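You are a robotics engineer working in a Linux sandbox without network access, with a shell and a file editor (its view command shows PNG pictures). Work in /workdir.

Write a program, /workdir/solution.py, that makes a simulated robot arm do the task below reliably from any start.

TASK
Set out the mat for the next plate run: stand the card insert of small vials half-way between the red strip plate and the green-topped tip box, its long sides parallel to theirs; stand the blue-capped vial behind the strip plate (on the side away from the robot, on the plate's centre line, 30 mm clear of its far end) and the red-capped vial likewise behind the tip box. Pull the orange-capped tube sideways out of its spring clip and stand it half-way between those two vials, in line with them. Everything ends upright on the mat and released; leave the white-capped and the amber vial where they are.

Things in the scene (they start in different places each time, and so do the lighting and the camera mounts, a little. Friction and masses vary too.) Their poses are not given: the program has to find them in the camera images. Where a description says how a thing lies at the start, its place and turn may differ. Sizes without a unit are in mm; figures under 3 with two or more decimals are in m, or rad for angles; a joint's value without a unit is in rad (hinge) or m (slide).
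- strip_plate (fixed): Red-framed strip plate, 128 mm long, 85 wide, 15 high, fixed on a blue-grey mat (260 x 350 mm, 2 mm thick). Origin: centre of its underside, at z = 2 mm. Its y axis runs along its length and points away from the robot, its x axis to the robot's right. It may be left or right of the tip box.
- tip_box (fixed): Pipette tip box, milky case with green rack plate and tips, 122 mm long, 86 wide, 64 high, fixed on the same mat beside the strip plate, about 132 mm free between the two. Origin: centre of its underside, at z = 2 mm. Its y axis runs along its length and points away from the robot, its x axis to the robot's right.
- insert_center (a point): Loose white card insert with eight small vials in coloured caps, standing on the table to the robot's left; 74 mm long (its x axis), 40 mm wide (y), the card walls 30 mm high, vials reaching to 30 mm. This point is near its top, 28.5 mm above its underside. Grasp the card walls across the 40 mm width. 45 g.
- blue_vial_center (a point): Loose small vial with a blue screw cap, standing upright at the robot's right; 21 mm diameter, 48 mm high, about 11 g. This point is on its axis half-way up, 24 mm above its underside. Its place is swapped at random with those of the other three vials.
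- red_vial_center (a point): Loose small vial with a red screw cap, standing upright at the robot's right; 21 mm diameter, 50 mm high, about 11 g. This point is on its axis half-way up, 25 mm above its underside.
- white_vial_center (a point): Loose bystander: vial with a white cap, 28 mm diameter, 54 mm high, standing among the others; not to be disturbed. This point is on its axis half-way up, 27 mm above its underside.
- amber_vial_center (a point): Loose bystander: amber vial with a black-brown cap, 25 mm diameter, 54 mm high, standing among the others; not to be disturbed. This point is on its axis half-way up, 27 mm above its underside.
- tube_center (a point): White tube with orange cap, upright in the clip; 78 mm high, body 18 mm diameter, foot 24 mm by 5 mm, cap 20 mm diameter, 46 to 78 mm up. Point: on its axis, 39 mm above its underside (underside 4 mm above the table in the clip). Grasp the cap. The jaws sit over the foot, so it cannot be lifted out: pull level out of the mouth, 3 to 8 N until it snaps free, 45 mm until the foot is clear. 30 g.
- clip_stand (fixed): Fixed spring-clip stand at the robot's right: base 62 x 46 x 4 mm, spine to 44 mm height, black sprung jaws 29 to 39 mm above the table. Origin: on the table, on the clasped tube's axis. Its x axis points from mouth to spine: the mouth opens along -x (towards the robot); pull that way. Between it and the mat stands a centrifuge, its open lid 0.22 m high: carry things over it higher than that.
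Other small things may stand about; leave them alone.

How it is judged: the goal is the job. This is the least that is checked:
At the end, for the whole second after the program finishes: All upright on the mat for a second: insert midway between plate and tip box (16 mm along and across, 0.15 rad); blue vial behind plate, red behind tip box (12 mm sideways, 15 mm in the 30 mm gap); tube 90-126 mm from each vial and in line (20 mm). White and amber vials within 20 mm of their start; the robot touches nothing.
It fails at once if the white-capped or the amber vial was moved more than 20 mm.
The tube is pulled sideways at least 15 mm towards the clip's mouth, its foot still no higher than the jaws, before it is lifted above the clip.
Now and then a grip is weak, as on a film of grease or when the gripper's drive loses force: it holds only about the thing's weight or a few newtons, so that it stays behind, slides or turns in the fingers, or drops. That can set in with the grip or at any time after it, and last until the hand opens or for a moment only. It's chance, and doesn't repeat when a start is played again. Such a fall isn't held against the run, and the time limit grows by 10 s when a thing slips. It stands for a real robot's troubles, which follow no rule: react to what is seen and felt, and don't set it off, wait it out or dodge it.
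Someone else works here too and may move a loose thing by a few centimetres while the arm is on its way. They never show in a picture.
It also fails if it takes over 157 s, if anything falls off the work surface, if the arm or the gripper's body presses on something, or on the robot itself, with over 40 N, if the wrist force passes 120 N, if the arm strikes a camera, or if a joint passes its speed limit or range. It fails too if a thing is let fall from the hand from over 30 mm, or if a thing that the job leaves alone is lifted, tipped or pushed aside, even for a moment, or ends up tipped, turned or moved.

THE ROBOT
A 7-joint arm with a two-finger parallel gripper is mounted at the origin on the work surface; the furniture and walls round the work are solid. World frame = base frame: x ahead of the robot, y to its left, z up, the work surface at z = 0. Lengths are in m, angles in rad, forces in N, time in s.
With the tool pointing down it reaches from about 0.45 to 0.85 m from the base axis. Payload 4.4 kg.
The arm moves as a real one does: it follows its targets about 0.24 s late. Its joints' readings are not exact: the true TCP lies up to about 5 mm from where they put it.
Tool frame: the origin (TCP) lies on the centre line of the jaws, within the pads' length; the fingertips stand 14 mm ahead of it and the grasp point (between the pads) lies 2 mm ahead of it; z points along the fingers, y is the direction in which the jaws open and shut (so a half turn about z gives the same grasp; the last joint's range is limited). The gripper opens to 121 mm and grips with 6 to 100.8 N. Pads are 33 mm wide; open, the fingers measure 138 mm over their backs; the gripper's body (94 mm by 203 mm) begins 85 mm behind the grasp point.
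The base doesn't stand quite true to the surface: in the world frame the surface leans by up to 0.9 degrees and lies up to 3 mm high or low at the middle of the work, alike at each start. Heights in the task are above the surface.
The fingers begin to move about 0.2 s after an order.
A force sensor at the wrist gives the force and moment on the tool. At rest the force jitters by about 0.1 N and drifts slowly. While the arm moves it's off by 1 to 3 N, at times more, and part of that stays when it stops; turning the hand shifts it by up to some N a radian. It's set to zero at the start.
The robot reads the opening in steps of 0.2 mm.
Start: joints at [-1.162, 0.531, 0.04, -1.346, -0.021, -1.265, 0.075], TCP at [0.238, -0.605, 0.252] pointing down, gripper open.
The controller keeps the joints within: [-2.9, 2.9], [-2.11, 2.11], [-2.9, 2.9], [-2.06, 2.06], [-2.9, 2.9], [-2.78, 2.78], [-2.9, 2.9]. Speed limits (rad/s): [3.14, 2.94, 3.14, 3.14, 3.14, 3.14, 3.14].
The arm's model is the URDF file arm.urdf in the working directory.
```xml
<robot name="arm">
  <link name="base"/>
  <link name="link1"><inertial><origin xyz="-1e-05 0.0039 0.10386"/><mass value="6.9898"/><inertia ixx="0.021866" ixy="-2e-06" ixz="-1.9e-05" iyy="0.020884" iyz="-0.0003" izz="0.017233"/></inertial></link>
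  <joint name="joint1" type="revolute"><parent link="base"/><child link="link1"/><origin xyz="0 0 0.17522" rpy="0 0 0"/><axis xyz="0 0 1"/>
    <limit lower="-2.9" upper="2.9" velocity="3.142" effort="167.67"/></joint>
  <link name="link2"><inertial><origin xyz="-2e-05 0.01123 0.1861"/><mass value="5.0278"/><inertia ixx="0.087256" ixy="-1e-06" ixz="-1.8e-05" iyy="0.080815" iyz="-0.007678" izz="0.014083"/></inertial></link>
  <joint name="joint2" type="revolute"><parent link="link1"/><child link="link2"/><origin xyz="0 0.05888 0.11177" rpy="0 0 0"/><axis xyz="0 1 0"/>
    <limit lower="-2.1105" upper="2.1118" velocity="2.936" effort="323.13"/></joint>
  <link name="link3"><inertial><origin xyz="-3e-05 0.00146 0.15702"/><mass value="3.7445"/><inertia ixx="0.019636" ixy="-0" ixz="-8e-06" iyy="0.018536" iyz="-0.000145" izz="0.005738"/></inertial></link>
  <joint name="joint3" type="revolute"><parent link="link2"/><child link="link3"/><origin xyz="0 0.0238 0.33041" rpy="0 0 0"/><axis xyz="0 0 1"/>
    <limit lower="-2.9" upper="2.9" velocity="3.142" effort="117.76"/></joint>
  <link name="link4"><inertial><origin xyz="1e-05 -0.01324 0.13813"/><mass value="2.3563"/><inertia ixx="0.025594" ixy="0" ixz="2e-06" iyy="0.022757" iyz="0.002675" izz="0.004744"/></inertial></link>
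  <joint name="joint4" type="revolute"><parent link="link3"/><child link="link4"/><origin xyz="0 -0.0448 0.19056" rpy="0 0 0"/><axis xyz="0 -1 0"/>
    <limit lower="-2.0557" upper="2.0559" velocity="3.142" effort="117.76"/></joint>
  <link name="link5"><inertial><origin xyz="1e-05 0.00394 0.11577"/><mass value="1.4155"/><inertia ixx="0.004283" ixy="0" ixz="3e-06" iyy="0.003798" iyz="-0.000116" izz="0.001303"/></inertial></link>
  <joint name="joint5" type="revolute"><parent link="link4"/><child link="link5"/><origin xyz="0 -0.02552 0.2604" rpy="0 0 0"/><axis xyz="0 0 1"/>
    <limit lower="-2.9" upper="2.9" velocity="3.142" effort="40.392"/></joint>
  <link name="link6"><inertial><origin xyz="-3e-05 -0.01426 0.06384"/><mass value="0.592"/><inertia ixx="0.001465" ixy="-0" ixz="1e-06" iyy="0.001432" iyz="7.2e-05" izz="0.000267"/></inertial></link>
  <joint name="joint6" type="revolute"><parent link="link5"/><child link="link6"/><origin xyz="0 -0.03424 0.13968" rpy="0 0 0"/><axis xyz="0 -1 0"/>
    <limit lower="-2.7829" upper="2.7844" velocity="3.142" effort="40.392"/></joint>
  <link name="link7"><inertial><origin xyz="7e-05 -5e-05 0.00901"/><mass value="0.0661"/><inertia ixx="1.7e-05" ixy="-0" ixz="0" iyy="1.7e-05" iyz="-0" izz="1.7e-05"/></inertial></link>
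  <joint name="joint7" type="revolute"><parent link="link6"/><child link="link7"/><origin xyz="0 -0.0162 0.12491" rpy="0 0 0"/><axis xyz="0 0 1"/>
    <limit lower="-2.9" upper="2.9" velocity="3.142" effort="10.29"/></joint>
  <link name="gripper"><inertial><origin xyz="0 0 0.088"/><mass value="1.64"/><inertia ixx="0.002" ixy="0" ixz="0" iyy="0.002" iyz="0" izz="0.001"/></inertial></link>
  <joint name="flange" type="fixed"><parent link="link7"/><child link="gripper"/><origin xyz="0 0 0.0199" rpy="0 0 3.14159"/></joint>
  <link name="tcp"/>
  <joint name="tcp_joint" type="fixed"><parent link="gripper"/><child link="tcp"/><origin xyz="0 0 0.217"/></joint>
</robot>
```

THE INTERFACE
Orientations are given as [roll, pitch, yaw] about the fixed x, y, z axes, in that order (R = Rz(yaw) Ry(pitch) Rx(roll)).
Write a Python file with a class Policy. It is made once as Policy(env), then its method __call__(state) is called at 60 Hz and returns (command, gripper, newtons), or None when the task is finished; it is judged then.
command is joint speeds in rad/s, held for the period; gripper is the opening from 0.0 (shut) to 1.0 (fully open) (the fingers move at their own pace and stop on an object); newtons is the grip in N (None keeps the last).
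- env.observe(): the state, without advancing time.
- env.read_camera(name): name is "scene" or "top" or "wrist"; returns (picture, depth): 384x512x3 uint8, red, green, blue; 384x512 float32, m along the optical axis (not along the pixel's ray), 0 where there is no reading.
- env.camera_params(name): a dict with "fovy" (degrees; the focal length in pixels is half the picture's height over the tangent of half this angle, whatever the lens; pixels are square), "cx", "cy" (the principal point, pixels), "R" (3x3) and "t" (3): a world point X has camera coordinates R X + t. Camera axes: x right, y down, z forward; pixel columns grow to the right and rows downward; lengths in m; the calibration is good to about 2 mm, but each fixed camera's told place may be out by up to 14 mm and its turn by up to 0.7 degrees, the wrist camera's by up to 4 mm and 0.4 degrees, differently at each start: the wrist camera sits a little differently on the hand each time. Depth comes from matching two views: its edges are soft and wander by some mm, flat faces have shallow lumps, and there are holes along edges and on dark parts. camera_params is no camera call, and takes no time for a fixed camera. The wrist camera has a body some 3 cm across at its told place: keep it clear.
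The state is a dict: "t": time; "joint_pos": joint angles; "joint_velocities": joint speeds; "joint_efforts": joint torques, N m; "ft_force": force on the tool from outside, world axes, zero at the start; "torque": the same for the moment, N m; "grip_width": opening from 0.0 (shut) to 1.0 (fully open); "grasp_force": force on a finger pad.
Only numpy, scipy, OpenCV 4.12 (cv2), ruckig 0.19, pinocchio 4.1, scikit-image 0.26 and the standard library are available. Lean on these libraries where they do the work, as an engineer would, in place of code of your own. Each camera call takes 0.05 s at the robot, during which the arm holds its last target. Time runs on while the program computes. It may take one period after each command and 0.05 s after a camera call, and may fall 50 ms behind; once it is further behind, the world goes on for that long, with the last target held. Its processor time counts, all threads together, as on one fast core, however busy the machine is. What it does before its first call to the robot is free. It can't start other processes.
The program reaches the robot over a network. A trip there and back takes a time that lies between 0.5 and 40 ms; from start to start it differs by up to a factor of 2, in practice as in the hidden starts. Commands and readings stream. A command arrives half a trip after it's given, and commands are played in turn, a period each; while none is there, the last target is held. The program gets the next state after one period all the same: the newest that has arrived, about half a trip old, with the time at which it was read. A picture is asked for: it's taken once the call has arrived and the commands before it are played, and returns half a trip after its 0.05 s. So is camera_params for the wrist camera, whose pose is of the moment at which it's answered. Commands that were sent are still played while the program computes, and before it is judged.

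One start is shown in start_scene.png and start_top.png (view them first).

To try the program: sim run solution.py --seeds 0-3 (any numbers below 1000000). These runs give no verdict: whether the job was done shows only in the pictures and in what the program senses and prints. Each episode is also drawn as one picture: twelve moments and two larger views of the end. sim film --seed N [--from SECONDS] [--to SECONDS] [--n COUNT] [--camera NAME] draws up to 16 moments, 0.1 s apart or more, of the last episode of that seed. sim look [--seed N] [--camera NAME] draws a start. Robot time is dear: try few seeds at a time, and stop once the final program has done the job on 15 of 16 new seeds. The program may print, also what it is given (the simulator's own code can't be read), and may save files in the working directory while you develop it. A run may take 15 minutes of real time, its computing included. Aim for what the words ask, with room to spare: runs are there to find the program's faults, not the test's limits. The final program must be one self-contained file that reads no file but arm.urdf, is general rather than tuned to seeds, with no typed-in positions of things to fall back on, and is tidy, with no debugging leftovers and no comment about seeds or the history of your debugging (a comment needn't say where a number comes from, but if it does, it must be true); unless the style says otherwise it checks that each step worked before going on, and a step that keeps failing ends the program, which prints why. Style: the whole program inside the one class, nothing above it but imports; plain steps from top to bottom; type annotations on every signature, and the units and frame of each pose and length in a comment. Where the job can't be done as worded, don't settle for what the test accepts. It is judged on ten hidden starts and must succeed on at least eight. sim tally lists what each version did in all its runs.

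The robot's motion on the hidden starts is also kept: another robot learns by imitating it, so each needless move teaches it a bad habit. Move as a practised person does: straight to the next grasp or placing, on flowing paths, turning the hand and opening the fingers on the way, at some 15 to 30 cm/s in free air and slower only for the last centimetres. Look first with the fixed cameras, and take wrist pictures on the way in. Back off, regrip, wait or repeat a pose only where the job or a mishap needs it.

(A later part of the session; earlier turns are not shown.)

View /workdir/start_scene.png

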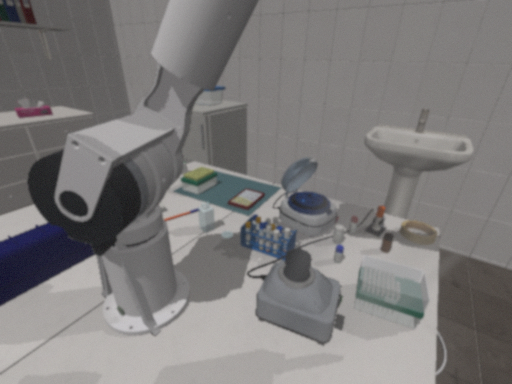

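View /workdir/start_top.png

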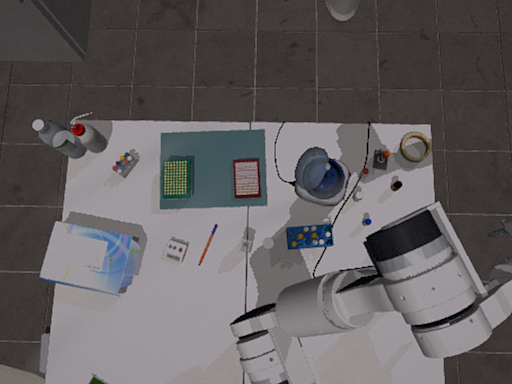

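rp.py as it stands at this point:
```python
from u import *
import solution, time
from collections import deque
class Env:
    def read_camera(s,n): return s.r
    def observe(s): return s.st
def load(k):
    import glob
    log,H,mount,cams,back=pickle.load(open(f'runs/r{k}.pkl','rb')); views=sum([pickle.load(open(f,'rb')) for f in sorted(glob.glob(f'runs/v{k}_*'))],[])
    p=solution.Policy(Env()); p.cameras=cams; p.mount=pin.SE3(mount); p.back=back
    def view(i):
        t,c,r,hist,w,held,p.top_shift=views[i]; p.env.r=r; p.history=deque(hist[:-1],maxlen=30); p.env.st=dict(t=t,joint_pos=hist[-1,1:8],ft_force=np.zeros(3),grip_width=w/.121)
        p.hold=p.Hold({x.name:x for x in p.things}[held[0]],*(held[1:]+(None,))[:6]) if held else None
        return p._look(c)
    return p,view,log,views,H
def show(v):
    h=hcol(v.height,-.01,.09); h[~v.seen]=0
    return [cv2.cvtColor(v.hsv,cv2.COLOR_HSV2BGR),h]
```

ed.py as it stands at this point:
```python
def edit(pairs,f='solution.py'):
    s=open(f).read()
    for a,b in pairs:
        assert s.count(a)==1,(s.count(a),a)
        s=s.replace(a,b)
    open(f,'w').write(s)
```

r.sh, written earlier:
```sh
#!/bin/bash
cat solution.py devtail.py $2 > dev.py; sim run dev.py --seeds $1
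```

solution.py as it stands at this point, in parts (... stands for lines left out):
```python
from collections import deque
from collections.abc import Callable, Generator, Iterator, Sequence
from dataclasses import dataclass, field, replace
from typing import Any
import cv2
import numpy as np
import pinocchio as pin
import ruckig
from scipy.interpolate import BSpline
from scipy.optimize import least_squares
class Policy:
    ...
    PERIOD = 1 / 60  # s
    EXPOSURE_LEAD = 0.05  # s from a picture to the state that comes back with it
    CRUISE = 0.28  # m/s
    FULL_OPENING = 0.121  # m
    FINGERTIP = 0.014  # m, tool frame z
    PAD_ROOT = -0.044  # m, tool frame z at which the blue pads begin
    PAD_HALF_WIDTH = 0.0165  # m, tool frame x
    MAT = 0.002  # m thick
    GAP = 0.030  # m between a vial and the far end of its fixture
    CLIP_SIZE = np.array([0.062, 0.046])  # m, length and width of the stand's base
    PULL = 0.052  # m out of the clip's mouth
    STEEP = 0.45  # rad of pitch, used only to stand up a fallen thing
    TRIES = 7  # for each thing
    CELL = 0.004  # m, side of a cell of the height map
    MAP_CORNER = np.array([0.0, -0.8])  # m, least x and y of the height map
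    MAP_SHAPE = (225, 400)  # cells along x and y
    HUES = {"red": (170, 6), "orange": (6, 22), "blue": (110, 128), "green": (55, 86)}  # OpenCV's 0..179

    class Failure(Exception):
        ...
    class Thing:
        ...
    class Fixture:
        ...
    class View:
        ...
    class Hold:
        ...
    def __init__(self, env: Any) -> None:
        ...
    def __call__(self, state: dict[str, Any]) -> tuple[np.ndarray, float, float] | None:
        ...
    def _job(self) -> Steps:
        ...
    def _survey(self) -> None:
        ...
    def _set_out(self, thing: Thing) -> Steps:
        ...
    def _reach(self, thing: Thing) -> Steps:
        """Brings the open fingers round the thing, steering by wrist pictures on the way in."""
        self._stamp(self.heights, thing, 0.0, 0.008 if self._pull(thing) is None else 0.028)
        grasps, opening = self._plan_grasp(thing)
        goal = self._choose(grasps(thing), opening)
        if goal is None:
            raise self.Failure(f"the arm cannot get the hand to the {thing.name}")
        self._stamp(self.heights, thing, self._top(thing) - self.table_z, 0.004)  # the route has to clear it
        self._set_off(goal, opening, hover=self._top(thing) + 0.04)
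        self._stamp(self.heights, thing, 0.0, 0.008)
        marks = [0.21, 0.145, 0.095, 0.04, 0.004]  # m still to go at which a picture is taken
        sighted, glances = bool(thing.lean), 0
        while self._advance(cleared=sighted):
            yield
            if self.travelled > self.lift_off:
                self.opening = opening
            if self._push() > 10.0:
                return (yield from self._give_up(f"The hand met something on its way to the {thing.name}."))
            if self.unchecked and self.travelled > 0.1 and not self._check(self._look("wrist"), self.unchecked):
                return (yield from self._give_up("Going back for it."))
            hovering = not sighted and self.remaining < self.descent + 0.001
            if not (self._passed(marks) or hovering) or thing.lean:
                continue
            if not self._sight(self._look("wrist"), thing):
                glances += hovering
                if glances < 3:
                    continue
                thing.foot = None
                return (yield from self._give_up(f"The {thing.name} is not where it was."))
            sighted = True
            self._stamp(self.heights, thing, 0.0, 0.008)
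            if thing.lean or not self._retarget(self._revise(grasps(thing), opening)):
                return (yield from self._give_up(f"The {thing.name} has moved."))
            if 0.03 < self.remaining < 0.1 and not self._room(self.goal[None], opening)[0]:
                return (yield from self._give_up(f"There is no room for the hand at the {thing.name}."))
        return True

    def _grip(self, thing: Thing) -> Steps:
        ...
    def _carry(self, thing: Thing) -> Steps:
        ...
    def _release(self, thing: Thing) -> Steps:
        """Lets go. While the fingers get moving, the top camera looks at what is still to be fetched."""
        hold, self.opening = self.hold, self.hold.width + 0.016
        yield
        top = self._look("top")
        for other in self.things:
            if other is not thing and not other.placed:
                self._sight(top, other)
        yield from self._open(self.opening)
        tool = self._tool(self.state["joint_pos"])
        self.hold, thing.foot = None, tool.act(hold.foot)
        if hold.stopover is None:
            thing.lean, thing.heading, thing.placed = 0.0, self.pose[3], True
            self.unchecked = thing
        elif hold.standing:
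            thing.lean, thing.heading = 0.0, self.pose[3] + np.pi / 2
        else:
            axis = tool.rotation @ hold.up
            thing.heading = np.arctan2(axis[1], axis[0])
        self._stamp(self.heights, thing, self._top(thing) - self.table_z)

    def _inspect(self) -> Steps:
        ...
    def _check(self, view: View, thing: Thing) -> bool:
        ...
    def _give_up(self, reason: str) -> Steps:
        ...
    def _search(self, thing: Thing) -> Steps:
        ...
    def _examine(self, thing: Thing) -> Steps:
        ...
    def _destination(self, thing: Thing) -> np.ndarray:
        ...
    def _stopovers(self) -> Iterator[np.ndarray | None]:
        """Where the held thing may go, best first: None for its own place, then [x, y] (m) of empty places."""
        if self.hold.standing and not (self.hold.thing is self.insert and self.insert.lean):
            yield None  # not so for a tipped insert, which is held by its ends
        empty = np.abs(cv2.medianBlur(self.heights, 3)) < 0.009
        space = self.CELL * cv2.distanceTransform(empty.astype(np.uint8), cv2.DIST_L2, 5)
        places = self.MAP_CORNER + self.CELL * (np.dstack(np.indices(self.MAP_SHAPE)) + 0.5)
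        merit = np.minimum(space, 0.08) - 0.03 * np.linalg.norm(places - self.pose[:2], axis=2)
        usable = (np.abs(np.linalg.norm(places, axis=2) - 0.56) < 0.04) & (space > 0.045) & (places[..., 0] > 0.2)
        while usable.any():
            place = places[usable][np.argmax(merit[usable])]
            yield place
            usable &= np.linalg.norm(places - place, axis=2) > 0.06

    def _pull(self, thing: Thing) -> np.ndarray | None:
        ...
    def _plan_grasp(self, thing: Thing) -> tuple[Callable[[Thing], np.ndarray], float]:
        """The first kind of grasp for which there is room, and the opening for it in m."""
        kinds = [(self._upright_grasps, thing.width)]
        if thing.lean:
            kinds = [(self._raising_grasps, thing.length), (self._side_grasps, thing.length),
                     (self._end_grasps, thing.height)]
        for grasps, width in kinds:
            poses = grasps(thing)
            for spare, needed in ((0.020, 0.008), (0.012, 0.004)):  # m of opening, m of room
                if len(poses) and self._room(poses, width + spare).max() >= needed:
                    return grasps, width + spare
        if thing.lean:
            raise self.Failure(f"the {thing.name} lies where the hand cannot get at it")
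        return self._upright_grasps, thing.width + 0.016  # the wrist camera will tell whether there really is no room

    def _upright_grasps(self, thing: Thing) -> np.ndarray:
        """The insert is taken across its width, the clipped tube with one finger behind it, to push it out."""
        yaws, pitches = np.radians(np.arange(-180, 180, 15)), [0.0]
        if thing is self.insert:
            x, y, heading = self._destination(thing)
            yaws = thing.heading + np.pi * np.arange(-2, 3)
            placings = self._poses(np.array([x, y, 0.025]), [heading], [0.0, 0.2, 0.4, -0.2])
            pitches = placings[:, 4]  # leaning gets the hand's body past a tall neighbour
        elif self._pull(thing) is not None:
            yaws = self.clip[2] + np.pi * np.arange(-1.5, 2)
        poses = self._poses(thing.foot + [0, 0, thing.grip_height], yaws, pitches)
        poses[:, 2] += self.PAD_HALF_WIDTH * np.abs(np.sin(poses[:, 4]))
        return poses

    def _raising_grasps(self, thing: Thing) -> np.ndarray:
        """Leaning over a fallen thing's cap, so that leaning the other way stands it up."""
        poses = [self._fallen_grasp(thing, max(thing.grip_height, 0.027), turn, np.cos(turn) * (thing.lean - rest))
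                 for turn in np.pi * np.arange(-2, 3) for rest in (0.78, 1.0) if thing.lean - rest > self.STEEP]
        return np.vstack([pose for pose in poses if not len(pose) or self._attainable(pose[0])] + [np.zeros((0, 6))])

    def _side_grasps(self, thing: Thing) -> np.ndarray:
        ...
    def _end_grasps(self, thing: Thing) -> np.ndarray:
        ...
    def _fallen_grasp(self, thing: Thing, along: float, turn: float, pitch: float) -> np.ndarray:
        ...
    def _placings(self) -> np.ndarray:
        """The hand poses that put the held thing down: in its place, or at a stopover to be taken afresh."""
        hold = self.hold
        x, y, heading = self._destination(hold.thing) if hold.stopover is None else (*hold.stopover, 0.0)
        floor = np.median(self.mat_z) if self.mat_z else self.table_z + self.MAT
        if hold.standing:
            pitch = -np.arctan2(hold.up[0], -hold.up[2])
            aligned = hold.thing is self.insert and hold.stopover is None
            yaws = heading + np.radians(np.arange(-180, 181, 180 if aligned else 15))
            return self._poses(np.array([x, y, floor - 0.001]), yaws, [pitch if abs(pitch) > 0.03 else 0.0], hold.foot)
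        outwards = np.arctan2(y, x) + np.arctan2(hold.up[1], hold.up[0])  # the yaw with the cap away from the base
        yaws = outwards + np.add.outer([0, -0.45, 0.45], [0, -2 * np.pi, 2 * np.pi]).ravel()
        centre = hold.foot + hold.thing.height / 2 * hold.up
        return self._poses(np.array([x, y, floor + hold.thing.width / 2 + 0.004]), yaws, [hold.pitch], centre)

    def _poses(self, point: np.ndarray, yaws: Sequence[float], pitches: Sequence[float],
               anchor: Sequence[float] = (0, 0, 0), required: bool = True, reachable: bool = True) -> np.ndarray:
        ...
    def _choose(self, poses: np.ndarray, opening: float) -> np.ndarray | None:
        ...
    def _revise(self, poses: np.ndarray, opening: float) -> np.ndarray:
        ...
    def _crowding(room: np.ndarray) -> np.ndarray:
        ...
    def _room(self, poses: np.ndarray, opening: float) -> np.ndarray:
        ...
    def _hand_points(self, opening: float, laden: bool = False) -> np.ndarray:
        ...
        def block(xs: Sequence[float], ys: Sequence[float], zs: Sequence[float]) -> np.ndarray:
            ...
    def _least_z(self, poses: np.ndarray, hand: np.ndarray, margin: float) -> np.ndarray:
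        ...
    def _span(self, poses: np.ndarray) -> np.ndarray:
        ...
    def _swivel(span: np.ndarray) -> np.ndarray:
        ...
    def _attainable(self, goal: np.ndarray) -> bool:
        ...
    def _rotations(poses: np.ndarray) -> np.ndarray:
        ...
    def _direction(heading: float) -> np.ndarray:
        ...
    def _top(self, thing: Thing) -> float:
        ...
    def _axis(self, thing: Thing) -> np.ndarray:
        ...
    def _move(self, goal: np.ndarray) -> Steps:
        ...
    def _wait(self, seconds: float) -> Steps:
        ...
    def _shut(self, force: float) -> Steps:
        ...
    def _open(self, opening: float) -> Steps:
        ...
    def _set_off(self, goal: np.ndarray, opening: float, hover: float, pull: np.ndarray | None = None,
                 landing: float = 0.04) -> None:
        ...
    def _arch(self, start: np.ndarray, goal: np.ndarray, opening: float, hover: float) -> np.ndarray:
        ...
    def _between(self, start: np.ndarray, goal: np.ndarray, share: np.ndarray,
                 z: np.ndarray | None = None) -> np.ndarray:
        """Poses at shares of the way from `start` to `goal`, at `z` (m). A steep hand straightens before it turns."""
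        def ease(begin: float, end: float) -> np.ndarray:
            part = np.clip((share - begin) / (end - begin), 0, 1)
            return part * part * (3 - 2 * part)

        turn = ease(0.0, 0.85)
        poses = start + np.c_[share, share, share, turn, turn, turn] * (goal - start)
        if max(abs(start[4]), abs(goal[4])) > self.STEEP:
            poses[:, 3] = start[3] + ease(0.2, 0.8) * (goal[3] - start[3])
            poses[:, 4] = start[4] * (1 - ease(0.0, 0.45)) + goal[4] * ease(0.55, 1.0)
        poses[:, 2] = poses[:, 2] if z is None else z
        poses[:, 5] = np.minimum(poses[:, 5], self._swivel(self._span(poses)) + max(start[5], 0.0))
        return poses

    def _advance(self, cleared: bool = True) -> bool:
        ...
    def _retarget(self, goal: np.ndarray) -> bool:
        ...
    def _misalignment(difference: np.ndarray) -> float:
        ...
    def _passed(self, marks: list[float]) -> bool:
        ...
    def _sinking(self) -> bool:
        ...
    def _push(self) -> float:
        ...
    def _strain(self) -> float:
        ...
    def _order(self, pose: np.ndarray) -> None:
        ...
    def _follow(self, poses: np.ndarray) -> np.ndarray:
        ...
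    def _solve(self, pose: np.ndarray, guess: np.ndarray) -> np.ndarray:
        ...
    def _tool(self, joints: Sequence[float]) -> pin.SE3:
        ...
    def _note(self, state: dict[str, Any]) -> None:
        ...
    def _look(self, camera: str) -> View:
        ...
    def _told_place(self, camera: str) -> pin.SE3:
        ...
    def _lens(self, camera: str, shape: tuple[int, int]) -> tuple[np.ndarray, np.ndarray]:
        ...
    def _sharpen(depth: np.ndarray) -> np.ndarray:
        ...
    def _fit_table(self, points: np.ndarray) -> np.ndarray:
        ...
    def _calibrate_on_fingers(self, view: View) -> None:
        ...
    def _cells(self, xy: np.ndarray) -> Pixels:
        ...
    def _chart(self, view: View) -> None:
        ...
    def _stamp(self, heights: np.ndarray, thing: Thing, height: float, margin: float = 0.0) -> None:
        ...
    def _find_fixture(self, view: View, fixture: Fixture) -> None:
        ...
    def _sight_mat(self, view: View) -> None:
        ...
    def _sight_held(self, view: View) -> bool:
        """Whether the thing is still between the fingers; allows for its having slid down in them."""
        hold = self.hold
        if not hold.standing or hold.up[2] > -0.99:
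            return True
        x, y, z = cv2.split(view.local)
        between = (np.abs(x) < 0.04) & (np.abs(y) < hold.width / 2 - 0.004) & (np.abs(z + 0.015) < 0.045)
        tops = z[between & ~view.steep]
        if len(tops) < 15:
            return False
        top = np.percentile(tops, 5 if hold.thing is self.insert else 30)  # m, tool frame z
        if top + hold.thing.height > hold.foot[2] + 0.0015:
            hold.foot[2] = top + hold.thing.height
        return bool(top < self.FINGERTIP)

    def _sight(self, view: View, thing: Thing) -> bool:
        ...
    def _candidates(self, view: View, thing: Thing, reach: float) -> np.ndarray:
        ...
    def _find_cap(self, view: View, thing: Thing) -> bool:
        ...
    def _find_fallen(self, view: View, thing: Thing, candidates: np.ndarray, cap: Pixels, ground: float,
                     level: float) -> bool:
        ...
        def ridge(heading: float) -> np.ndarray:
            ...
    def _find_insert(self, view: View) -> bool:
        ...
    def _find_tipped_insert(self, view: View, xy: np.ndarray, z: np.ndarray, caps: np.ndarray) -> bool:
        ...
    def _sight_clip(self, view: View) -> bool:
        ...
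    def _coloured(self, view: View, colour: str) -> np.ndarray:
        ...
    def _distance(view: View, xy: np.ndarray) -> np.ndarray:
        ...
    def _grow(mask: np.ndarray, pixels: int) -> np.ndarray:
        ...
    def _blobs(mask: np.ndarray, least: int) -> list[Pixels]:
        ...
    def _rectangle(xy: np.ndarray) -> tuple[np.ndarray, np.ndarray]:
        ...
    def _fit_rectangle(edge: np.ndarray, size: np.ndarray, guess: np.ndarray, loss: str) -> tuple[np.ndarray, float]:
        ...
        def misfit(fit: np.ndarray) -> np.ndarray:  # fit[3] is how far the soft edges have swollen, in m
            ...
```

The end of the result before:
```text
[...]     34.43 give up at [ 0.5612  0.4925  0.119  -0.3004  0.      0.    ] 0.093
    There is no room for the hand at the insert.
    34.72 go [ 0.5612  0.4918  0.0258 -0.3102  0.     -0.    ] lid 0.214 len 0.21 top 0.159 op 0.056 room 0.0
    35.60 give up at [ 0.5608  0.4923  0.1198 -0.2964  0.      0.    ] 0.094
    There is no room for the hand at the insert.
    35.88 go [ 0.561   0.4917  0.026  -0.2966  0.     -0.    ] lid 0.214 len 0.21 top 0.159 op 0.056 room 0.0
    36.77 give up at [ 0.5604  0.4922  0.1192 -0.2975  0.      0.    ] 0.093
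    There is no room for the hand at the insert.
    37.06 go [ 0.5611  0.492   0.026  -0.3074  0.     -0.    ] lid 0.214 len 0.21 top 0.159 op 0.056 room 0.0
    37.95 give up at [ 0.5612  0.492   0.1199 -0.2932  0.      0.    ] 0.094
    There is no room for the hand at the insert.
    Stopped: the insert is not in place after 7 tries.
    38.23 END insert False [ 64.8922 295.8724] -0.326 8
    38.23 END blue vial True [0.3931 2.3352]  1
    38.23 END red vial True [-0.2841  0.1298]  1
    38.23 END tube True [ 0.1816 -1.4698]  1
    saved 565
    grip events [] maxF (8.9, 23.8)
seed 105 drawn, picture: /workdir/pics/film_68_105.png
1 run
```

```bash
cd /workdir && cat > t2.py <<'E'
from rp import *
np.set_printoptions(precision=3,suppress=True,linewidth=220)
p,view,log,views,H=load('565')
view(1); top=view(2)
for fx in (p.plate,p.box): p._find_fixture(top,fx)
for t in p.things: p._sight(top,t)
print(p.insert.foot)
ims=[]
def crop(): 
    return cv2.resize(hcol(p.heights,-.01,.25)[110:175,295:360][::-1,::-1].copy(),None,fx=8,fy=8,interpolation=0)
def table():
    t=p.insert; p._stamp(p.heights,t,0,.008)
    for along in (-.02,-.01,0,.01,.02):
      for hgt in (.022,):
        ps=np.array([[*(t.foot+along*p._direction(t.heading)+[0,0,hgt+.0165*abs(np.sin(pt))]),t.heading,pt,0] for pt in (-.8,-.6,-.4,-.2,0,.2,.4,.6,.8)])
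        print(along,p._room(ps,.056), p._span(ps))
    ps=np.array([[*(t.foot+[0,0,.022]),t.heading+a,0,0] for a in (-np.pi/2,np.pi/2)]); print('ends',p._room(ps,.094))
for i in range(3,len(views)):
    v=view(i)
    if views[i][0]>28 and views[i][0]<31 or i==len(views)-2:
        print(i,views[i][0],views[i][1],p._sight(v,p.insert),p.insert.foot,p.insert.heading)
        if views[i][1]=='top' or i==len(views)-2 or 30.7<views[i][0]<31: table(); ims.append(crop())
    elif views[i][1]=='top': p._sight(v,p.insert)
cv2.imwrite('o.png',np.hstack(ims))
E
python3 t2.py
```

View /workdir/o.png

```text
[ 0.548  0.49  -0.006]
37 28.55 top True [0.554 0.488 0.002] -0.3153676747036025
-0.02 [0.016 0.012 0.004 0.    0.    0.    0.    0.    0.   ] [0.643 0.655 0.675 0.703 0.735 0.772 0.81  0.848 0.884]
-0.01 [0.016 0.012 0.    0.    0.    0.    0.    0.    0.   ] [0.645 0.657 0.679 0.707 0.74  0.777 0.816 0.855 0.891]
0 [0.012 0.004 0.    0.    0.    0.    0.    0.    0.   ] [0.646 0.66  0.682 0.711 0.745 0.783 0.823 0.862 0.898]
0.01 [0.008 0.    0.    0.    0.    0.    0.    0.    0.   ] [0.648 0.663 0.686 0.715 0.75  0.789 0.829 0.868 0.906]
0.02 [0.    0.    0.    0.    0.    0.    0.    0.    0.008] [0.65  0.665 0.689 0.72  0.755 0.795 0.835 0.875 0.913]
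ends [0.    0.024]
38 29.4667 wrist False [0.554 0.488 0.002] -0.3153676747036025
39 30.3 wrist True [0.56  0.491 0.004] -0.27781670385932244
40 30.5917 wrist True [0.56  0.495 0.003] -0.3086553103341121
41 30.825 wrist True [0.561 0.493 0.004] -0.2920516993599591
-0.02 [0.016 0.008 0.    0.    0.    0.    0.    0.    0.   ] [0.644 0.658 0.68  0.709 0.743 0.781 0.821 0.86  0.897]
-0.01 [0.008 0.008 0.    0.    0.    0.    0.    0.    0.   ] [0.646 0.66  0.683 0.713 0.748 0.787 0.827 0.866 0.904]
0 [0.008 0.    0.    0.    0.    0.    0.    0.    0.   ] [0.648 0.663 0.687 0.718 0.753 0.793 0.833 0.873 0.911]
0.01 [0.004 0.    0.    0.    0.    0.    0.    0.    0.   ] [0.65  0.666 0.691 0.722 0.759 0.799 0.84  0.88  0.918]
0.02 [0. 0. 0. 0. 0. 0. 0. 0. 0.] [0.652 0.669 0.695 0.727 0.764 0.805 0.846 0.887 0.925]
ends [0.    0.016]
59 37.95 wrist True [0.561 0.492 0.004] -0.32009664985125674
-0.02 [0.012 0.008 0.    0.    0.    0.    0.    0.    0.   ] [0.651 0.663 0.683 0.711 0.743 0.78  0.818 0.856 0.892]
-0.01 [0.008 0.004 0.    0.    0.    0.    0.    0.    0.   ] [0.652 0.665 0.687 0.715 0.748 0.785 0.824 0.862 0.899]
0 [0.008 0.    0.    0.    0.    0.    0.    0.    0.   ] [0.654 0.668 0.69  0.719 0.753 0.791 0.83  0.869 0.906]
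0.01 [0. 0. 0. 0. 0. 0. 0. 0. 0.] [0.656 0.671 0.694 0.723 0.758 0.797 0.837 0.876 0.913]
0.02 [0. 0. 0. 0. 0. 0. 0. 0. 0.] [0.658 0.673 0.697 0.728 0.763 0.803 0.843 0.883 0.92 ]
ends [0.    0.016]
```

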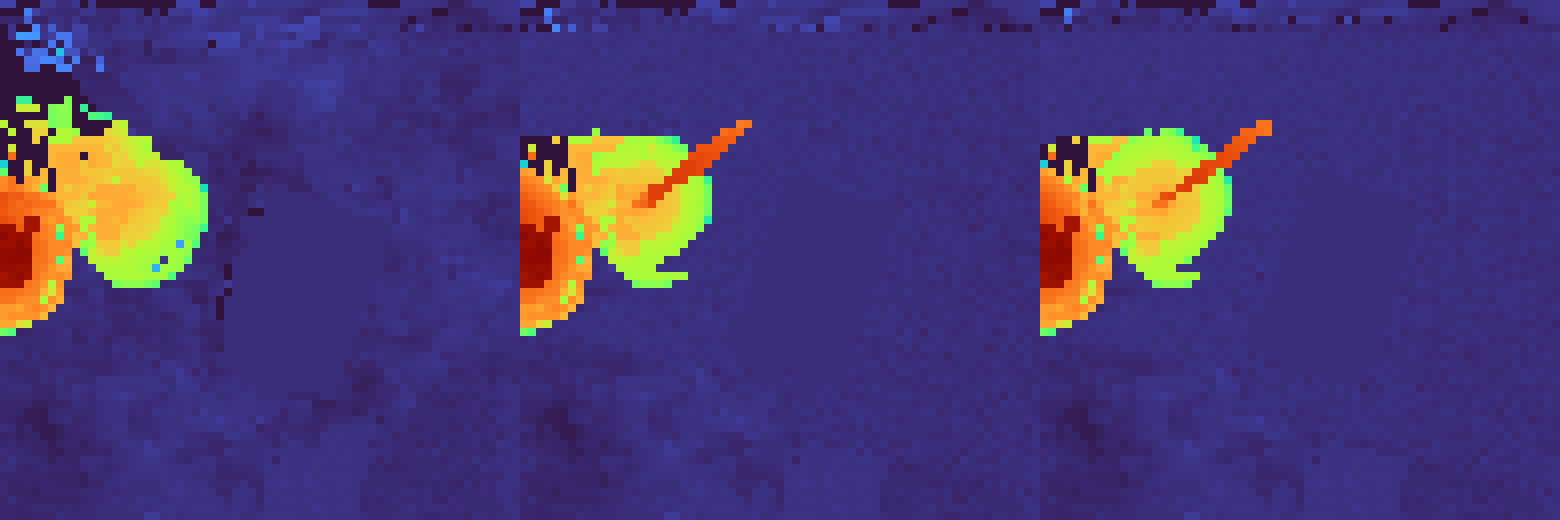

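```bash
cd /workdir && python3 - <<'E'
s=open('t2.py').read()
a=s.index('    for along in'); b=s.index("    ps=np.array([[*(t.foot+[0,0,.022])")
s=s[:a]+'''    for side in (0,-.02,-.032):
     for along in (0,-.012,-.022):
      for dy in (0,.15,.3):
        ps=np.array([[*(t.foot+along*p._direction(t.heading)+side*p._direction(t.heading+np.pi/2)+[0,0,.022+.0165*abs(np.sin(pt))]),t.heading+dy,pt,0] for pt in (-.4,-.3,-.2,0,.2,.4)])
        print(side,along,dy,p._room(ps,.056+2*abs(side)))
'''+s[b:]
s=s.replace("views[i][1]=='top' or i==len(views)-2 or 30.7<views[i][0]<31","views[i][1]=='top' or 30.7<views[i][0]<31")
open('t2.py','w').write(s)
E
python3 t2.py
```

```text
[ 0.548  0.49  -0.006]
37 28.55 top True [0.554 0.488 0.002] -0.3153676747036025
0 0 0 [0. 0. 0. 0. 0. 0.]
0 0 0.15 [0. 0. 0. 0. 0. 0.]
0 0 0.3 [0.012 0.004 0.    0.    0.    0.   ]
0 -0.012 0 [0. 0. 0. 0. 0. 0.]
0 -0.012 0.15 [0.008 0.    0.    0.    0.    0.   ]
0 -0.012 0.3 [0.016 0.016 0.004 0.    0.    0.   ]
0 -0.022 0 [0.008 0.    0.    0.    0.    0.   ]
0 -0.022 0.15 [0.012 0.012 0.004 0.    0.    0.   ]
0 -0.022 0.3 [0.024 0.016 0.012 0.    0.    0.   ]
-0.02 0 0 [0. 0. 0. 0. 0. 0.]
-0.02 0 0.15 [0.004 0.    0.    0.    0.    0.   ]
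-0.02 0 0.3 [0.016 0.008 0.    0.    0.    0.   ]
-0.02 -0.012 0 [0. 0. 0. 0. 0. 0.]
-0.02 -0.012 0.15 [0.012 0.004 0.    0.    0.    0.   ]
-0.02 -0.012 0.3 [0.016 0.016 0.012 0.    0.    0.   ]
-0.02 -0.022 0 [0.008 0.    0.    0.    0.    0.   ]
-0.02 -0.022 0.15 [0.016 0.016 0.004 0.    0.    0.   ]
-0.02 -0.022 0.3 [0.024 0.024 0.016 0.    0.    0.   ]
-0.032 0 0 [0.004 0.    0.    0.    0.    0.   ]
-0.032 0 0.15 [0.004 0.    0.    0.    0.    0.   ]
-0.032 0 0.3 [0.016 0.012 0.004 0.    0.    0.   ]
-0.032 -0.012 0 [0.004 0.    0.    0.    0.    0.   ]
-0.032 -0.012 0.15 [0.016 0.008 0.    0.    0.    0.   ]
-0.032 -0.012 0.3 [0.024 0.024 0.016 0.    0.    0.   ]
-0.032 -0.022 0 [0.012 0.004 0.    0.    0.    0.   ]
-0.032 -0.022 0.15 [0.024 0.016 0.008 0.    0.    0.   ]
-0.032 -0.022 0.3 [0.024 0.024 0.024 0.004 0.    0.   ]
ends [0.    0.024]
38 29.4667 wrist False [0.554 0.488 0.002] -0.3153676747036025
39 30.3 wrist True [0.56  0.491 0.004] -0.27781670385932244
40 30.5917 wrist True [0.56  0.495 0.003] -0.3086553103341121
41 30.825 wrist True [0.561 0.493 0.004] -0.2920516993599591
0 0 0 [0. 0. 0. 0. 0. 0.]
0 0 0.15 [0. 0. 0. 0. 0. 0.]
0 0 0.3 [0.008 0.    0.    0.    0.    0.   ]
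0 -0.012 0 [0. 0. 0. 0. 0. 0.]
0 -0.012 0.15 [0.004 0.    0.    0.    0.    0.   ]
0 -0.012 0.3 [0.016 0.008 0.    0.    0.    0.   ]
0 -0.022 0 [0. 0. 0. 0. 0. 0.]
0 -0.022 0.15 [0.008 0.004 0.    0.    0.    0.   ]
0 -0.022 0.3 [0.016 0.012 0.008 0.    0.    0.   ]
-0.02 0 0 [0. 0. 0. 0. 0. 0.]
-0.02 0 0.15 [0. 0. 0. 0. 0. 0.]
-0.02 0 0.3 [0.012 0.004 0.    0.    0.    0.   ]
-0.02 -0.012 0 [0. 0. 0. 0. 0. 0.]
-0.02 -0.012 0.15 [0.008 0.    0.    0.    0.    0.   ]
-0.02 -0.012 0.3 [0.024 0.016 0.008 0.    0.    0.   ]
-0.02 -0.022 0 [0.004 0.    0.    0.    0.    0.   ]
-0.02 -0.022 0.15 [0.016 0.008 0.    0.    0.    0.   ]
-0.02 -0.022 0.3 [0.016 0.016 0.016 0.    0.    0.   ]
-0.032 0 0 [0. 0. 0. 0. 0. 0.]
-0.032 0 0.15 [0.    0.004 0.    0.    0.    0.   ]
-0.032 0 0.3 [0.016 0.008 0.    0.    0.    0.   ]
-0.032 -0.012 0 [0.004 0.    0.    0.    0.    0.   ]
-0.032 -0.012 0.15 [0.012 0.004 0.004 0.    0.    0.   ]
-0.032 -0.012 0.3 [0.024 0.016 0.008 0.004 0.    0.   ]
-0.032 -0.022 0 [0.008 0.    0.    0.    0.    0.   ]
-0.032 -0.022 0.15 [0.016 0.012 0.004 0.    0.    0.   ]
-0.032 -0.022 0.3 [0.024 0.024 0.016 0.    0.    0.   ]
ends [0.    0.016]
59 37.95 wrist True [0.561 0.492 0.004] -0.32009664985125674
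```

```bash
cd /workdir && cp solution.py sol_before_lean.py && python3 - <<'E'
from ed import edit
edit([
('''    STEEP = 0.45  # rad of pitch, used only to stand up a fallen thing
''','''    STEEP = 0.45  # rad of pitch, passed only to stand up a fallen thing or to get at a hemmed-in insert
'''),
('''                     (self._end_grasps, thing.height)]
''','''                     (self._end_grasps, thing.height)]
        elif thing is self.insert:
            kinds = [(self._insert_grasps, thing.width), (self._steep_insert_grasps, thing.width)]
'''),
('''        if thing.lean:
            raise self.Failure(f"the {thing.name} lies where the hand cannot get at it")
        return self._upright_grasps, thing.width + 0.016  # the wrist camera will tell whether there really is no room
''','''        if thing.lean or thing.tries > 2:
            raise self.Failure(f"there is no room for the hand to get at the {thing.name}")
        return kinds[0][0], thing.width + 0.016  # the wrist camera will tell whether there really is no room
'''),
('''        """The insert is taken across its width, the clipped tube with one finger behind it, to push it out."""
        yaws, pitches = np.radians(np.arange(-180, 180, 15)), [0.0]
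        if thing is self.insert:
            x, y, heading = self._destination(thing)
            yaws = thing.heading + np.pi * np.arange(-2, 3)
            placings = self._poses(np.array([x, y, 0.025]), [heading], [0.0, 0.2, 0.4, -0.2])
            pitches = placings[:, 4]  # leaning gets the hand's body past a tall neighbour
        elif self._pull(thing) is not None:
            yaws = self.clip[2] + np.pi * np.arange(-1.5, 2)
        poses = self._poses(thing.foot + [0, 0, thing.grip_height], yaws, pitches)
        poses[:, 2] += self.PAD_HALF_WIDTH * np.abs(np.sin(poses[:, 4]))
        return poses
''','''        """Straight down. The clipped tube is taken with one finger behind it, to push it out."""
        yaws = np.radians(np.arange(-180, 180, 15))
        if self._pull(thing) is not None:
            yaws = self.clip[2] + np.pi * np.arange(-1.5, 2)
        return self._poses(thing.foot + [0, 0, thing.grip_height], yaws, [0.0])

    def _insert_grasps(self, thing: Thing) -> np.ndarray:
        """Across the insert's width, leaning no more than the arm can when it puts the insert in its place."""
        x, y, heading = self._destination(thing)
        placings = self._leaning_grasps(replace(thing, foot=np.array([x, y, self.table_z]), heading=heading),
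                                        [0.0, 0.2, 0.4, -0.2])
        return self._leaning_grasps(thing, placings[placings[:, 3] == heading, 4])

    def _steep_insert_grasps(self, thing: Thing) -> np.ndarray:
        """Across the width of an insert that stands hard by a tall neighbour, to move it clear first."""
        poses = self._leaning_grasps(thing, [-0.6, -0.8, 0.6, 0.8])
        return poses[np.abs(poses[:, 3] - thing.heading) < 1.0]

    def _leaning_grasps(self, thing: Thing, pitches: Sequence[float]) -> np.ndarray:
        """Leaning, and gripping towards the end to which the hand leans, gets the hand's body past a neighbour."""
        poses = self._poses(thing.foot + [0, 0, thing.grip_height], thing.heading + np.pi * np.arange(-2, 3), pitches,
                            required=False)
        along = np.clip(0.05 * poses[:, 4], -0.018, 0.018)  # m from its middle
        poses[:, :3] += np.c_[along * np.cos(poses[:, 3]), along * np.sin(poses[:, 3]),
                              self.PAD_HALF_WIDTH * np.abs(np.sin(poses[:, 4]))]
        return poses
'''),
('''        if self.hold.standing and not (self.hold.thing is self.insert and self.insert.lean):
            yield None  # not so for a tipped insert, which is held by its ends
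        empty = np.abs(cv2.medianBlur(self.heights, 3)) < 0.009
        space = self.CELL * cv2.distanceTransform(empty.astype(np.uint8), cv2.DIST_L2, 5)
        places = self.MAP_CORNER + self.CELL * (np.dstack(np.indices(self.MAP_SHAPE)) + 0.5)
        merit = np.minimum(space, 0.08) - 0.03 * np.linalg.norm(places - self.pose[:2], axis=2)
        usable = (np.abs(np.linalg.norm(places, axis=2) - 0.56) < 0.04) & (space > 0.045) & (places[..., 0] > 0.2)
''','''        hold = self.hold
        if hold.standing and not (hold.thing is self.insert and abs(hold.pitch) > self.STEEP):
            yield None  # not so for an insert that was hemmed in or tipped
        heights = cv2.medianBlur(self.heights, 3)
        space, elbow_room = [self.CELL * cv2.distanceTransform(free.astype(np.uint8), cv2.DIST_L2, 5)
                             for free in (np.abs(heights) < 0.009, heights < 0.1)]  # m to anything, to anything tall
        places = self.MAP_CORNER + self.CELL * (np.dstack(np.indices(self.MAP_SHAPE)) + 0.5)
        merit = np.minimum(space, 0.08) - 0.03 * np.linalg.norm(places - self.pose[:2], axis=2)
        radius = 0.56 if hold.thing.lean else 0.56 - 0.2 * hold.pitch  # m from the base, where the arm is at ease
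        usable = (np.abs(np.linalg.norm(places, axis=2) - radius) < 0.04) & (places[..., 0] > 0.2)
        usable &= (space > 0.045) & (elbow_room > (0.11 if hold.thing is self.insert else 0.0))
'''),
('''            thing.lean, thing.heading = 0.0, self.pose[3] + np.pi / 2
''','''            thing.lean, thing.heading = 0.0, self.pose[3] + np.pi / 2 * bool(thing.lean)
'''),
('''        if max(abs(start[4]), abs(goal[4])) > self.STEEP:
''','''        if max(abs(start[4]), abs(goal[4])) > self.STEEP and abs(goal[4] - start[4]) > 0.1:
'''),
])
E
grep -n "def _pull" -B3 solution.py | head; ./r.sh 105
```

```text
418-            yield place
419-            usable &= np.linalg.norm(places - place, axis=2) > 0.06
420-
421:    def _pull(self, thing: Thing) -> np.ndarray | None:
seed 105: ran (56.1 s, 0.14 s of it while the program computed)
  peaks (forces smoothed over 0.04 s; joint_speed as a share of its limit): {'wrist_N': 6.64, 'joint_speed': 0.44}; upsets: ['insert was moved 29 mm at 8.0 s']
  printed:
    0.16 go [ 0.4427 -0.4092  0.0246 -1.8326  0.     -0.    ] lid 0.215 len 0.41 top 0.252 op 0.041 room 0.004
    1.78 sight 5 wrist red vial True [ 0.4292 -0.4311 -0.0026] hd 0.000 lean 0.00 
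    3.71 go [ 0.6112  0.3237  0.0295  1.3064  0.     -0.    ] lid 0.215 len 1.07 top 0.286 op 0.036 room 0.016
    9.00 sight 13 top tube True [ 0.5935 -0.341   0.0052] hd 0.000 lean 0.00 [ 0.5935 -0.341   0.    ]
    9.20 go [ 0.3504 -0.3885  0.0324  0.      0.     -0.    ] lid 0.212 len 1.02 top 0.273 op 0.041 room 0.008
    14.47 go [ 0.6007  0.0876  0.027   0.0061  0.     -0.    ] lid 0.217 len 0.88 top 0.291 op 0.036 room 0.024
    19.27 go [ 0.5928 -0.3402  0.0656 -1.5708  0.     -0.    ] lid 0.214 len 0.69 top 0.247 op 0.040 room 0.008
    23.48 go [ 0.5999  0.1974  0.064  -0.2536  0.     -0.    ] lid 0.214 len 0.86 top 0.299 op 0.034 room 0.024
    28.73 go [ 0.5367  0.4938  0.0363 -0.3154 -0.8    -0.    ] lid 0.214 len 0.65 top 0.223 op 0.060 room 0.008
    33.40 go [ 0.5208  0.4466  0.0409 -0.2618 -0.8006 -0.    ] lid 0.214 len 0.31 top 0.185 op 0.057 room 0.024
    33.99 give up at [ 0.5445  0.4987  0.0989 -0.3004 -0.8     0.    ] 0.243
    The insert has slipped.
    34.92 sight 48 wrist insert False None hd -0.300 lean 0.00 
    34.99 sight 49 top insert False None hd -0.300 lean 0.00 
    35.01 go [ 0.3518  0.2963  0.34    0.7     0.     -0.    ] lid 0.213 len 0.56 top 0.370 op 0.057 room 0.024
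    37.88 sight 50 wrist insert False None hd -0.300 lean 0.00 
    37.95 sight 51 top insert False None hd -0.300 lean 0.00 
    37.97 go [ 0.4554  0.0649  0.34    0.1415  0.     -0.    ] lid 0.216 len 0.29 top 0.387 op 0.057 room 0.024
    39.88 sight 52 wrist insert True [0.5577 0.4897 0.0032] hd -0.295 lean 0.00 
    39.93 go [ 0.5405  0.4949  0.0371 -0.2955 -0.8    -0.    ] lid 0.216 len 0.68 top 0.340 op 0.060 room 0.004
    42.27 sight 55 wrist insert False [0.5593 0.4905 0.004 ] hd -0.343 lean 0.00 
    42.51 sight 56 wrist insert False [0.5593 0.4905 0.004 ] hd -0.343 lean 0.00 
    42.83 sight 57 wrist insert False [0.5593 0.4905 0.004 ] hd -0.343 lean 0.00 
    44.20 go [ 0.5049  0.4626  0.0408 -0.2618 -0.8008 -0.    ] lid 0.216 len 0.20 top 0.130 op 0.057 room 0.024
    46.54 go [ 0.5128  0.4612  0.0331 -0.2618 -0.2    -0.    ] lid 0.213 len 0.48 top 0.143 op 0.060 room 0.004
    49.83 go [ 0.4866  0.1956  0.0313  0.0068 -0.2011 -0.4947] lid 0.213 len 0.45 top 0.170 op 0.057 room 0.024
    53.08 go [ 0.4964  0.1957  0.1521  0.0068  0.     -0.    ] lid 0.213 len 0.18 top 0.153 op 0.057 room 0.024
    The mat is set out.
    54.61 END insert True [ 1.4376 -1.9495] 0.01 3
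    54.61 END blue vial True [0.2571 2.7591]  1
    54.61 END red vial True [-0.9888 -1.2804]  1
    54.61 END tube True [0.4924 0.4639]  1
    saved 565
    grip events [(23.62, 29.9, 17.6), (23.63, 16.8, 17.9), (23.65, 12.0, 18.1)] maxF (7.0, 14.6)
seed 105 drawn, picture: /workdir/pics/film_69_105.png
1 run
```

```bash
cd /workdir && cat > t3.py <<'E'
from rp import *
np.set_printoptions(precision=3,suppress=True,linewidth=220)
p,view,log,views,H=load('565')
for l in log[::4]:
    st=l[0]
    if 32.6<st['t']<34.3 or 43.7<st['t']<45: print(round(st['t'],2),p._tool(st['joint_pos']).translation,round(st['grip_width']*121,1),round(st['grasp_force'],1),np.array(st['ft_force']))
ims=[]
for i,v in enumerate(views):
    if 29<v[0]<35.1 and v[1]=='wrist' or i in (55,57): print(i,v[0]); ims.append(cv2.resize(v[2][0][...,::-1],None,fx=.75,fy=.75))
while len(ims)%4: ims.append(ims[0]*0)
cv2.imwrite('o.png',np.vstack([np.hstack(ims[i:i+4]) for i in range(0,len(ims),4)]))
E
python3 t3.py
```

View /workdir/o.png

```text
32.62 [0.546 0.5   0.055] 60.0 0.0 [-0.917 -0.238 -1.133]
32.73 [0.546 0.5   0.049] 60.0 0.0 [-1.115  0.438 -1.805]
32.8 [0.546 0.5   0.047] 60.0 0.0 [-1.214  0.312 -1.002]
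32.87 [0.546 0.5   0.045] 60.0 0.0 [-0.922 -0.041 -0.868]
32.93 [0.546 0.5   0.044] 60.0 0.0 [-1.493  0.041 -0.23 ]
33.0 [0.545 0.5   0.042] 60.0 0.0 [-1.145  0.047 -1.075]
33.07 [0.545 0.5   0.041] 60.0 0.0 [-0.98  -0.283 -0.649]
33.13 [0.545 0.499 0.041] 60.0 0.0 [-0.958 -0.008 -0.693]
33.2 [0.545 0.499 0.04 ] 58.2 0.0 [-1.116  0.38  -0.89 ]
33.27 [0.545 0.499 0.04 ] 49.8 0.0 [-1.404  0.317 -0.794]
33.33 [0.545 0.499 0.04 ] 40.7 30.1 [-0.955  0.083  0.299]
33.4 [0.545 0.499 0.04 ] 40.7 30.0 [-1.484  0.254  0.401]
33.52 [0.545 0.499 0.04 ] 40.8 7.2 [-1.037  0.29   0.164]
33.59 [0.545 0.499 0.04 ] 41.0 1.6 [-1.064  0.014 -0.526]
33.66 [0.545 0.499 0.04 ] 41.0 1.4 [-1.148  0.391 -0.55 ]
33.73 [0.545 0.499 0.04 ] 41.0 1.4 [-0.575  0.251 -1.041]
33.79 [0.545 0.499 0.041] 41.0 1.4 [-1.305 -0.082 -2.077]
33.86 [0.545 0.499 0.044] 41.0 1.4 [-1.061 -0.179 -2.133]
33.92 [0.545 0.498 0.05 ] 40.8 1.4 [-0.843 -0.75  -2.179]
33.99 [0.545 0.497 0.058] 32.8 0.0 [-0.994  0.283 -2.88 ]
34.06 [0.545 0.498 0.069] 11.5 0.0 [-3.173  1.257 -1.654]
34.12 [0.546 0.498 0.082] 2.9 0.0 [-0.85  -0.145 -2.031]
34.19 [0.546 0.498 0.096] 0.8 0.0 [ 0.011 -0.316 -0.081]
34.26 [0.546 0.499 0.109] 6.2 0.0 [-0.698 -0.54   0.12 ]
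43.77 [0.544 0.497 0.04 ] 60.0 0.0 [-1.387 -1.025 -1.148]
43.83 [0.545 0.497 0.04 ] 60.0 0.0 [-1.311 -0.208 -1.037]
43.9 [0.545 0.497 0.04 ] 60.0 0.0 [-0.797 -0.023 -0.88 ]
43.97 [0.545 0.497 0.04 ] 60.0 0.0 [-1.411 -0.009 -0.902]
44.03 [0.545 0.497 0.04 ] 54.4 0.0 [-1.217  0.034 -1.195]
44.1 [0.545 0.497 0.04 ] 44.8 0.0 [-1.543  0.387 -0.814]
44.17 [0.545 0.497 0.04 ] 40.8 29.8 [-0.968 -0.067 -0.393]
44.28 [0.545 0.497 0.04 ] 40.7 30.1 [ 0.015 -0.646 -0.013]
44.35 [0.545 0.497 0.039] 40.8 24.5 [-0.905 -0.34   0.163]
44.42 [0.545 0.497 0.039] 40.8 24.2 [-0.712 -0.2   -0.38 ]
44.48 [0.544 0.498 0.04 ] 40.8 24.2 [-0.631 -0.537 -2.164]
44.55 [0.544 0.498 0.041] 40.8 24.2 [-0.516 -0.086 -2.228]
44.62 [0.544 0.497 0.043] 40.8 24.2 [-1.294  1.292 -2.394]
44.68 [0.544 0.496 0.048] 40.8 24.2 [-0.775  0.692 -2.717]
44.75 [0.545 0.496 0.056] 40.8 24.2 [ 0.1    1.075 -1.925]
44.88 [0.545 0.496 0.075] 40.8 24.2 [-0.819  0.241  0.004]
44.94 [0.544 0.496 0.085] 40.8 24.2 [-1.546  0.423 -2.132]
38 29.4667
39 30.75
40 31.0417
41 31.275
42 31.525
43 31.5917
44 31.6667
45 32.15
46 32.6833
47 33.475
48 34.925
55 42.275
57 42.8333
```

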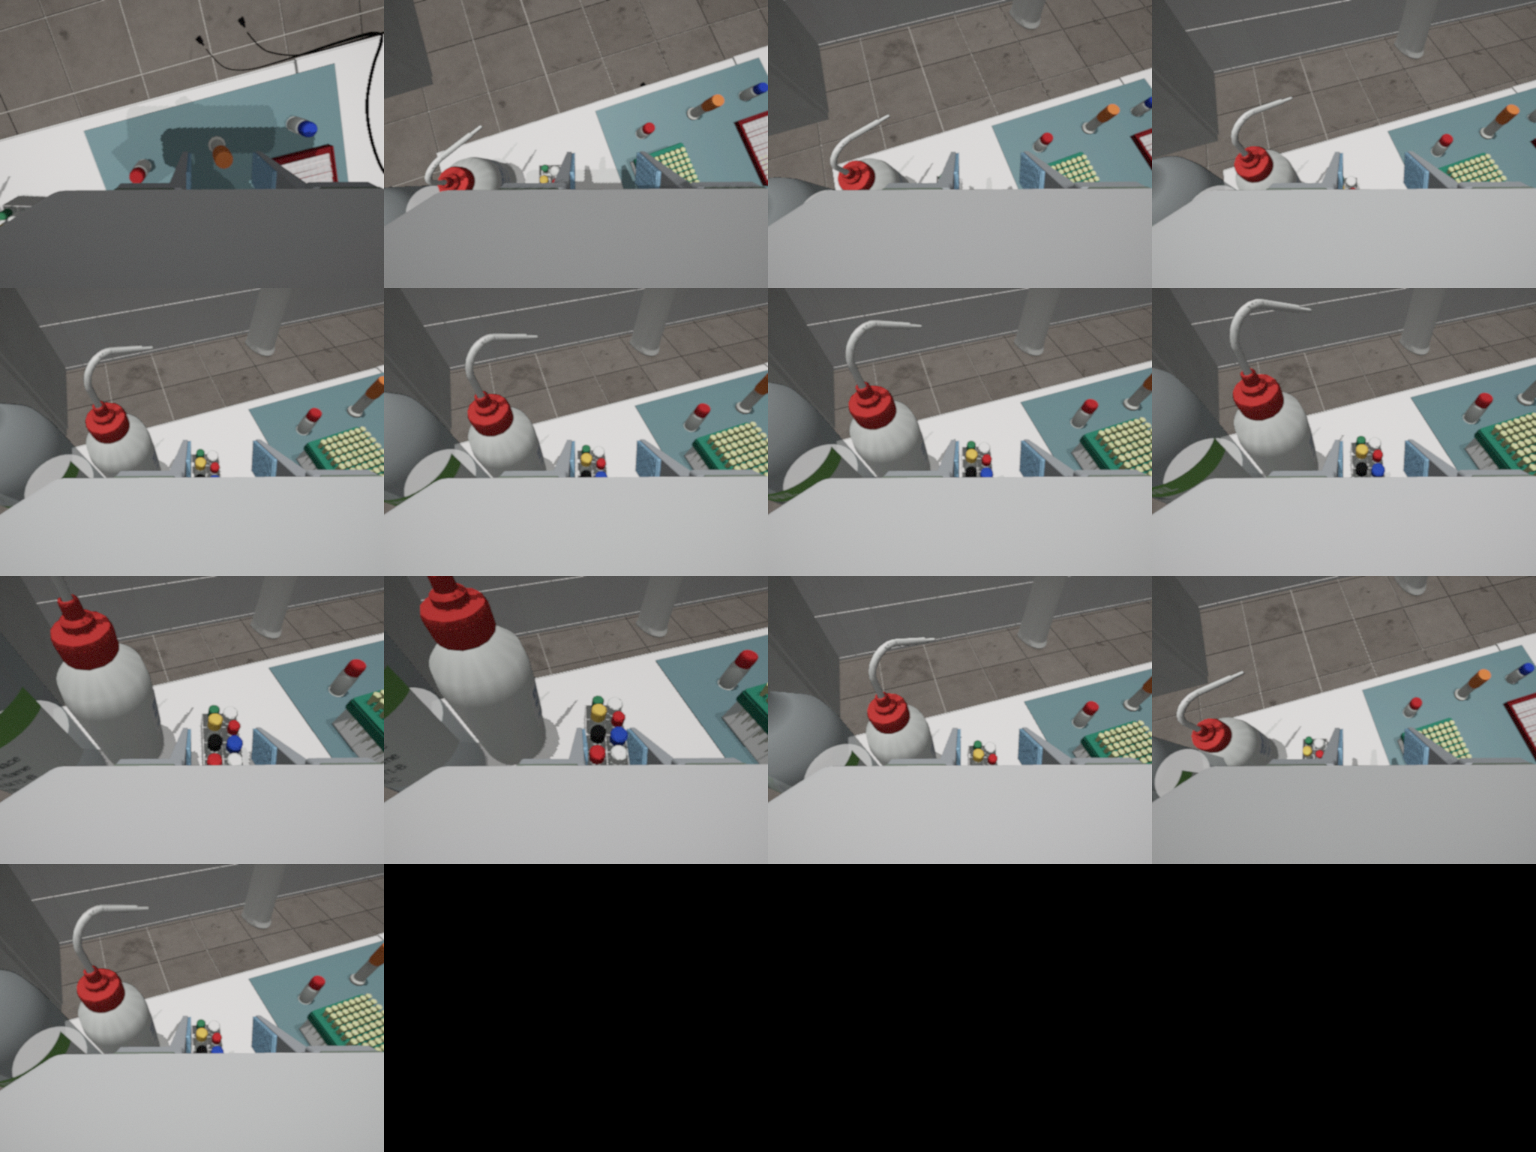

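```bash
cd /workdir && python3 - <<'E'
from ed import edit
s=open('solution.py').read()
a=s.index('    def _insert_grasps'); b=s.index('    def _raising_grasps')
s=s[:a]+'''    def _insert_grasps(self, thing: Thing) -> np.ndarray:
        """Across the insert's width, leaning no more than the arm can, with 10 mm to spare, at the insert's place."""
        x, y, heading = self._destination(thing)
        placings = self._leaning_grasps(np.array([x - 0.01, y, self.table_z]), [heading], [0.0, 0.2, 0.4, -0.2])
        poses = self._leaning_grasps(thing.foot, thing.heading + np.pi * np.arange(-2, 3), placings[:, 4])
        if not len(poses):
            raise self.Failure("the insert is out of reach")
        return poses

    def _steep_insert_grasps(self, thing: Thing) -> np.ndarray:
        """Across the width of an insert that stands hard by a tall neighbour, to move it clear first."""
        return self._leaning_grasps(thing.foot, [thing.heading], [-0.6, -0.8, 0.6, 0.8])

    def _leaning_grasps(self, foot: np.ndarray, yaws: Sequence[float], pitches: Sequence[float]) -> np.ndarray:
        """Grasps of an insert at `foot` (m). Leaning over one end gets the hand's body past a tall neighbour."""
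        poses = [np.zeros((0, 6))]
        for pitch in pitches:
            along = np.clip(0.05 * pitch, -0.018, 0.018)  # m from the insert's middle
            height = self.insert.grip_height + self.PAD_HALF_WIDTH * abs(np.sin(pitch))
            anchor = -pin.rpy.rpyToMatrix(np.pi, pitch, 0).T @ [along, 0, height]
            poses.append(self._poses(foot, yaws, [pitch], anchor, required=False))
        return np.vstack(poses)

'''+s[b:]
open('solution.py','w').write(s)
edit([('if glances < 3:','if glances < 8:  # enough for the lagging arm to arrive'),
('(0.11 if hold.thing is self.insert else 0.0)','(0.125 if hold.thing is self.insert else 0.0)')])
E
awk 'length>120{print FILENAME": "FNR}' solution.py; ./r.sh 105
```

```text
seed 105: stopped at 36.23 s: the arm or the gripper's body pressed on something with over 40 N (gripper body/arm wrist3 on kit_box_blue_c0) (36.23 s)
  peaks (forces smoothed over 0.04 s; joint_speed as a share of its limit): {'wrist_N': 41.68, 'joint_speed': 0.44}; upsets: ['insert was moved 29 mm at 8.0 s']
  printed:
    0.16 go [ 0.4427 -0.4092  0.0246 -1.8326  0.     -0.    ] lid 0.215 len 0.41 top 0.252 op 0.041 room 0.004
    1.78 sight 5 wrist red vial True [ 0.4292 -0.4311 -0.0026] hd 0.000 lean 0.00 
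    3.71 go [ 0.6112  0.3237  0.0295  1.3064  0.     -0.    ] lid 0.215 len 1.07 top 0.286 op 0.036 room 0.016
    9.00 sight 13 top tube True [ 0.5935 -0.341   0.0052] hd 0.000 lean 0.00 [ 0.5935 -0.341   0.    ]
    9.20 go [ 0.3504 -0.3885  0.0324  0.      0.     -0.    ] lid 0.212 len 1.02 top 0.273 op 0.041 room 0.008
    14.47 go [ 0.6007  0.0876  0.027   0.0061  0.     -0.    ] lid 0.217 len 0.88 top 0.291 op 0.036 room 0.024
    19.27 go [ 0.5928 -0.3402  0.0656 -1.5708  0.     -0.    ] lid 0.214 len 0.69 top 0.247 op 0.040 room 0.008
    23.48 go [ 0.5999  0.1974  0.064  -0.2536  0.     -0.    ] lid 0.214 len 0.86 top 0.299 op 0.034 room 0.024
    28.73 go [ 0.5367  0.4938  0.0363 -0.3154 -0.8    -0.    ] lid 0.214 len 0.65 top 0.223 op 0.060 room 0.008
    33.45 go [ 0.4201  0.522   0.0405  0.     -0.8002 -0.    ] lid 0.214 len 0.38 top 0.198 op 0.057 room 0.004
seed 105 drawn, picture: /workdir/pics/film_70_105.png
1 run
```

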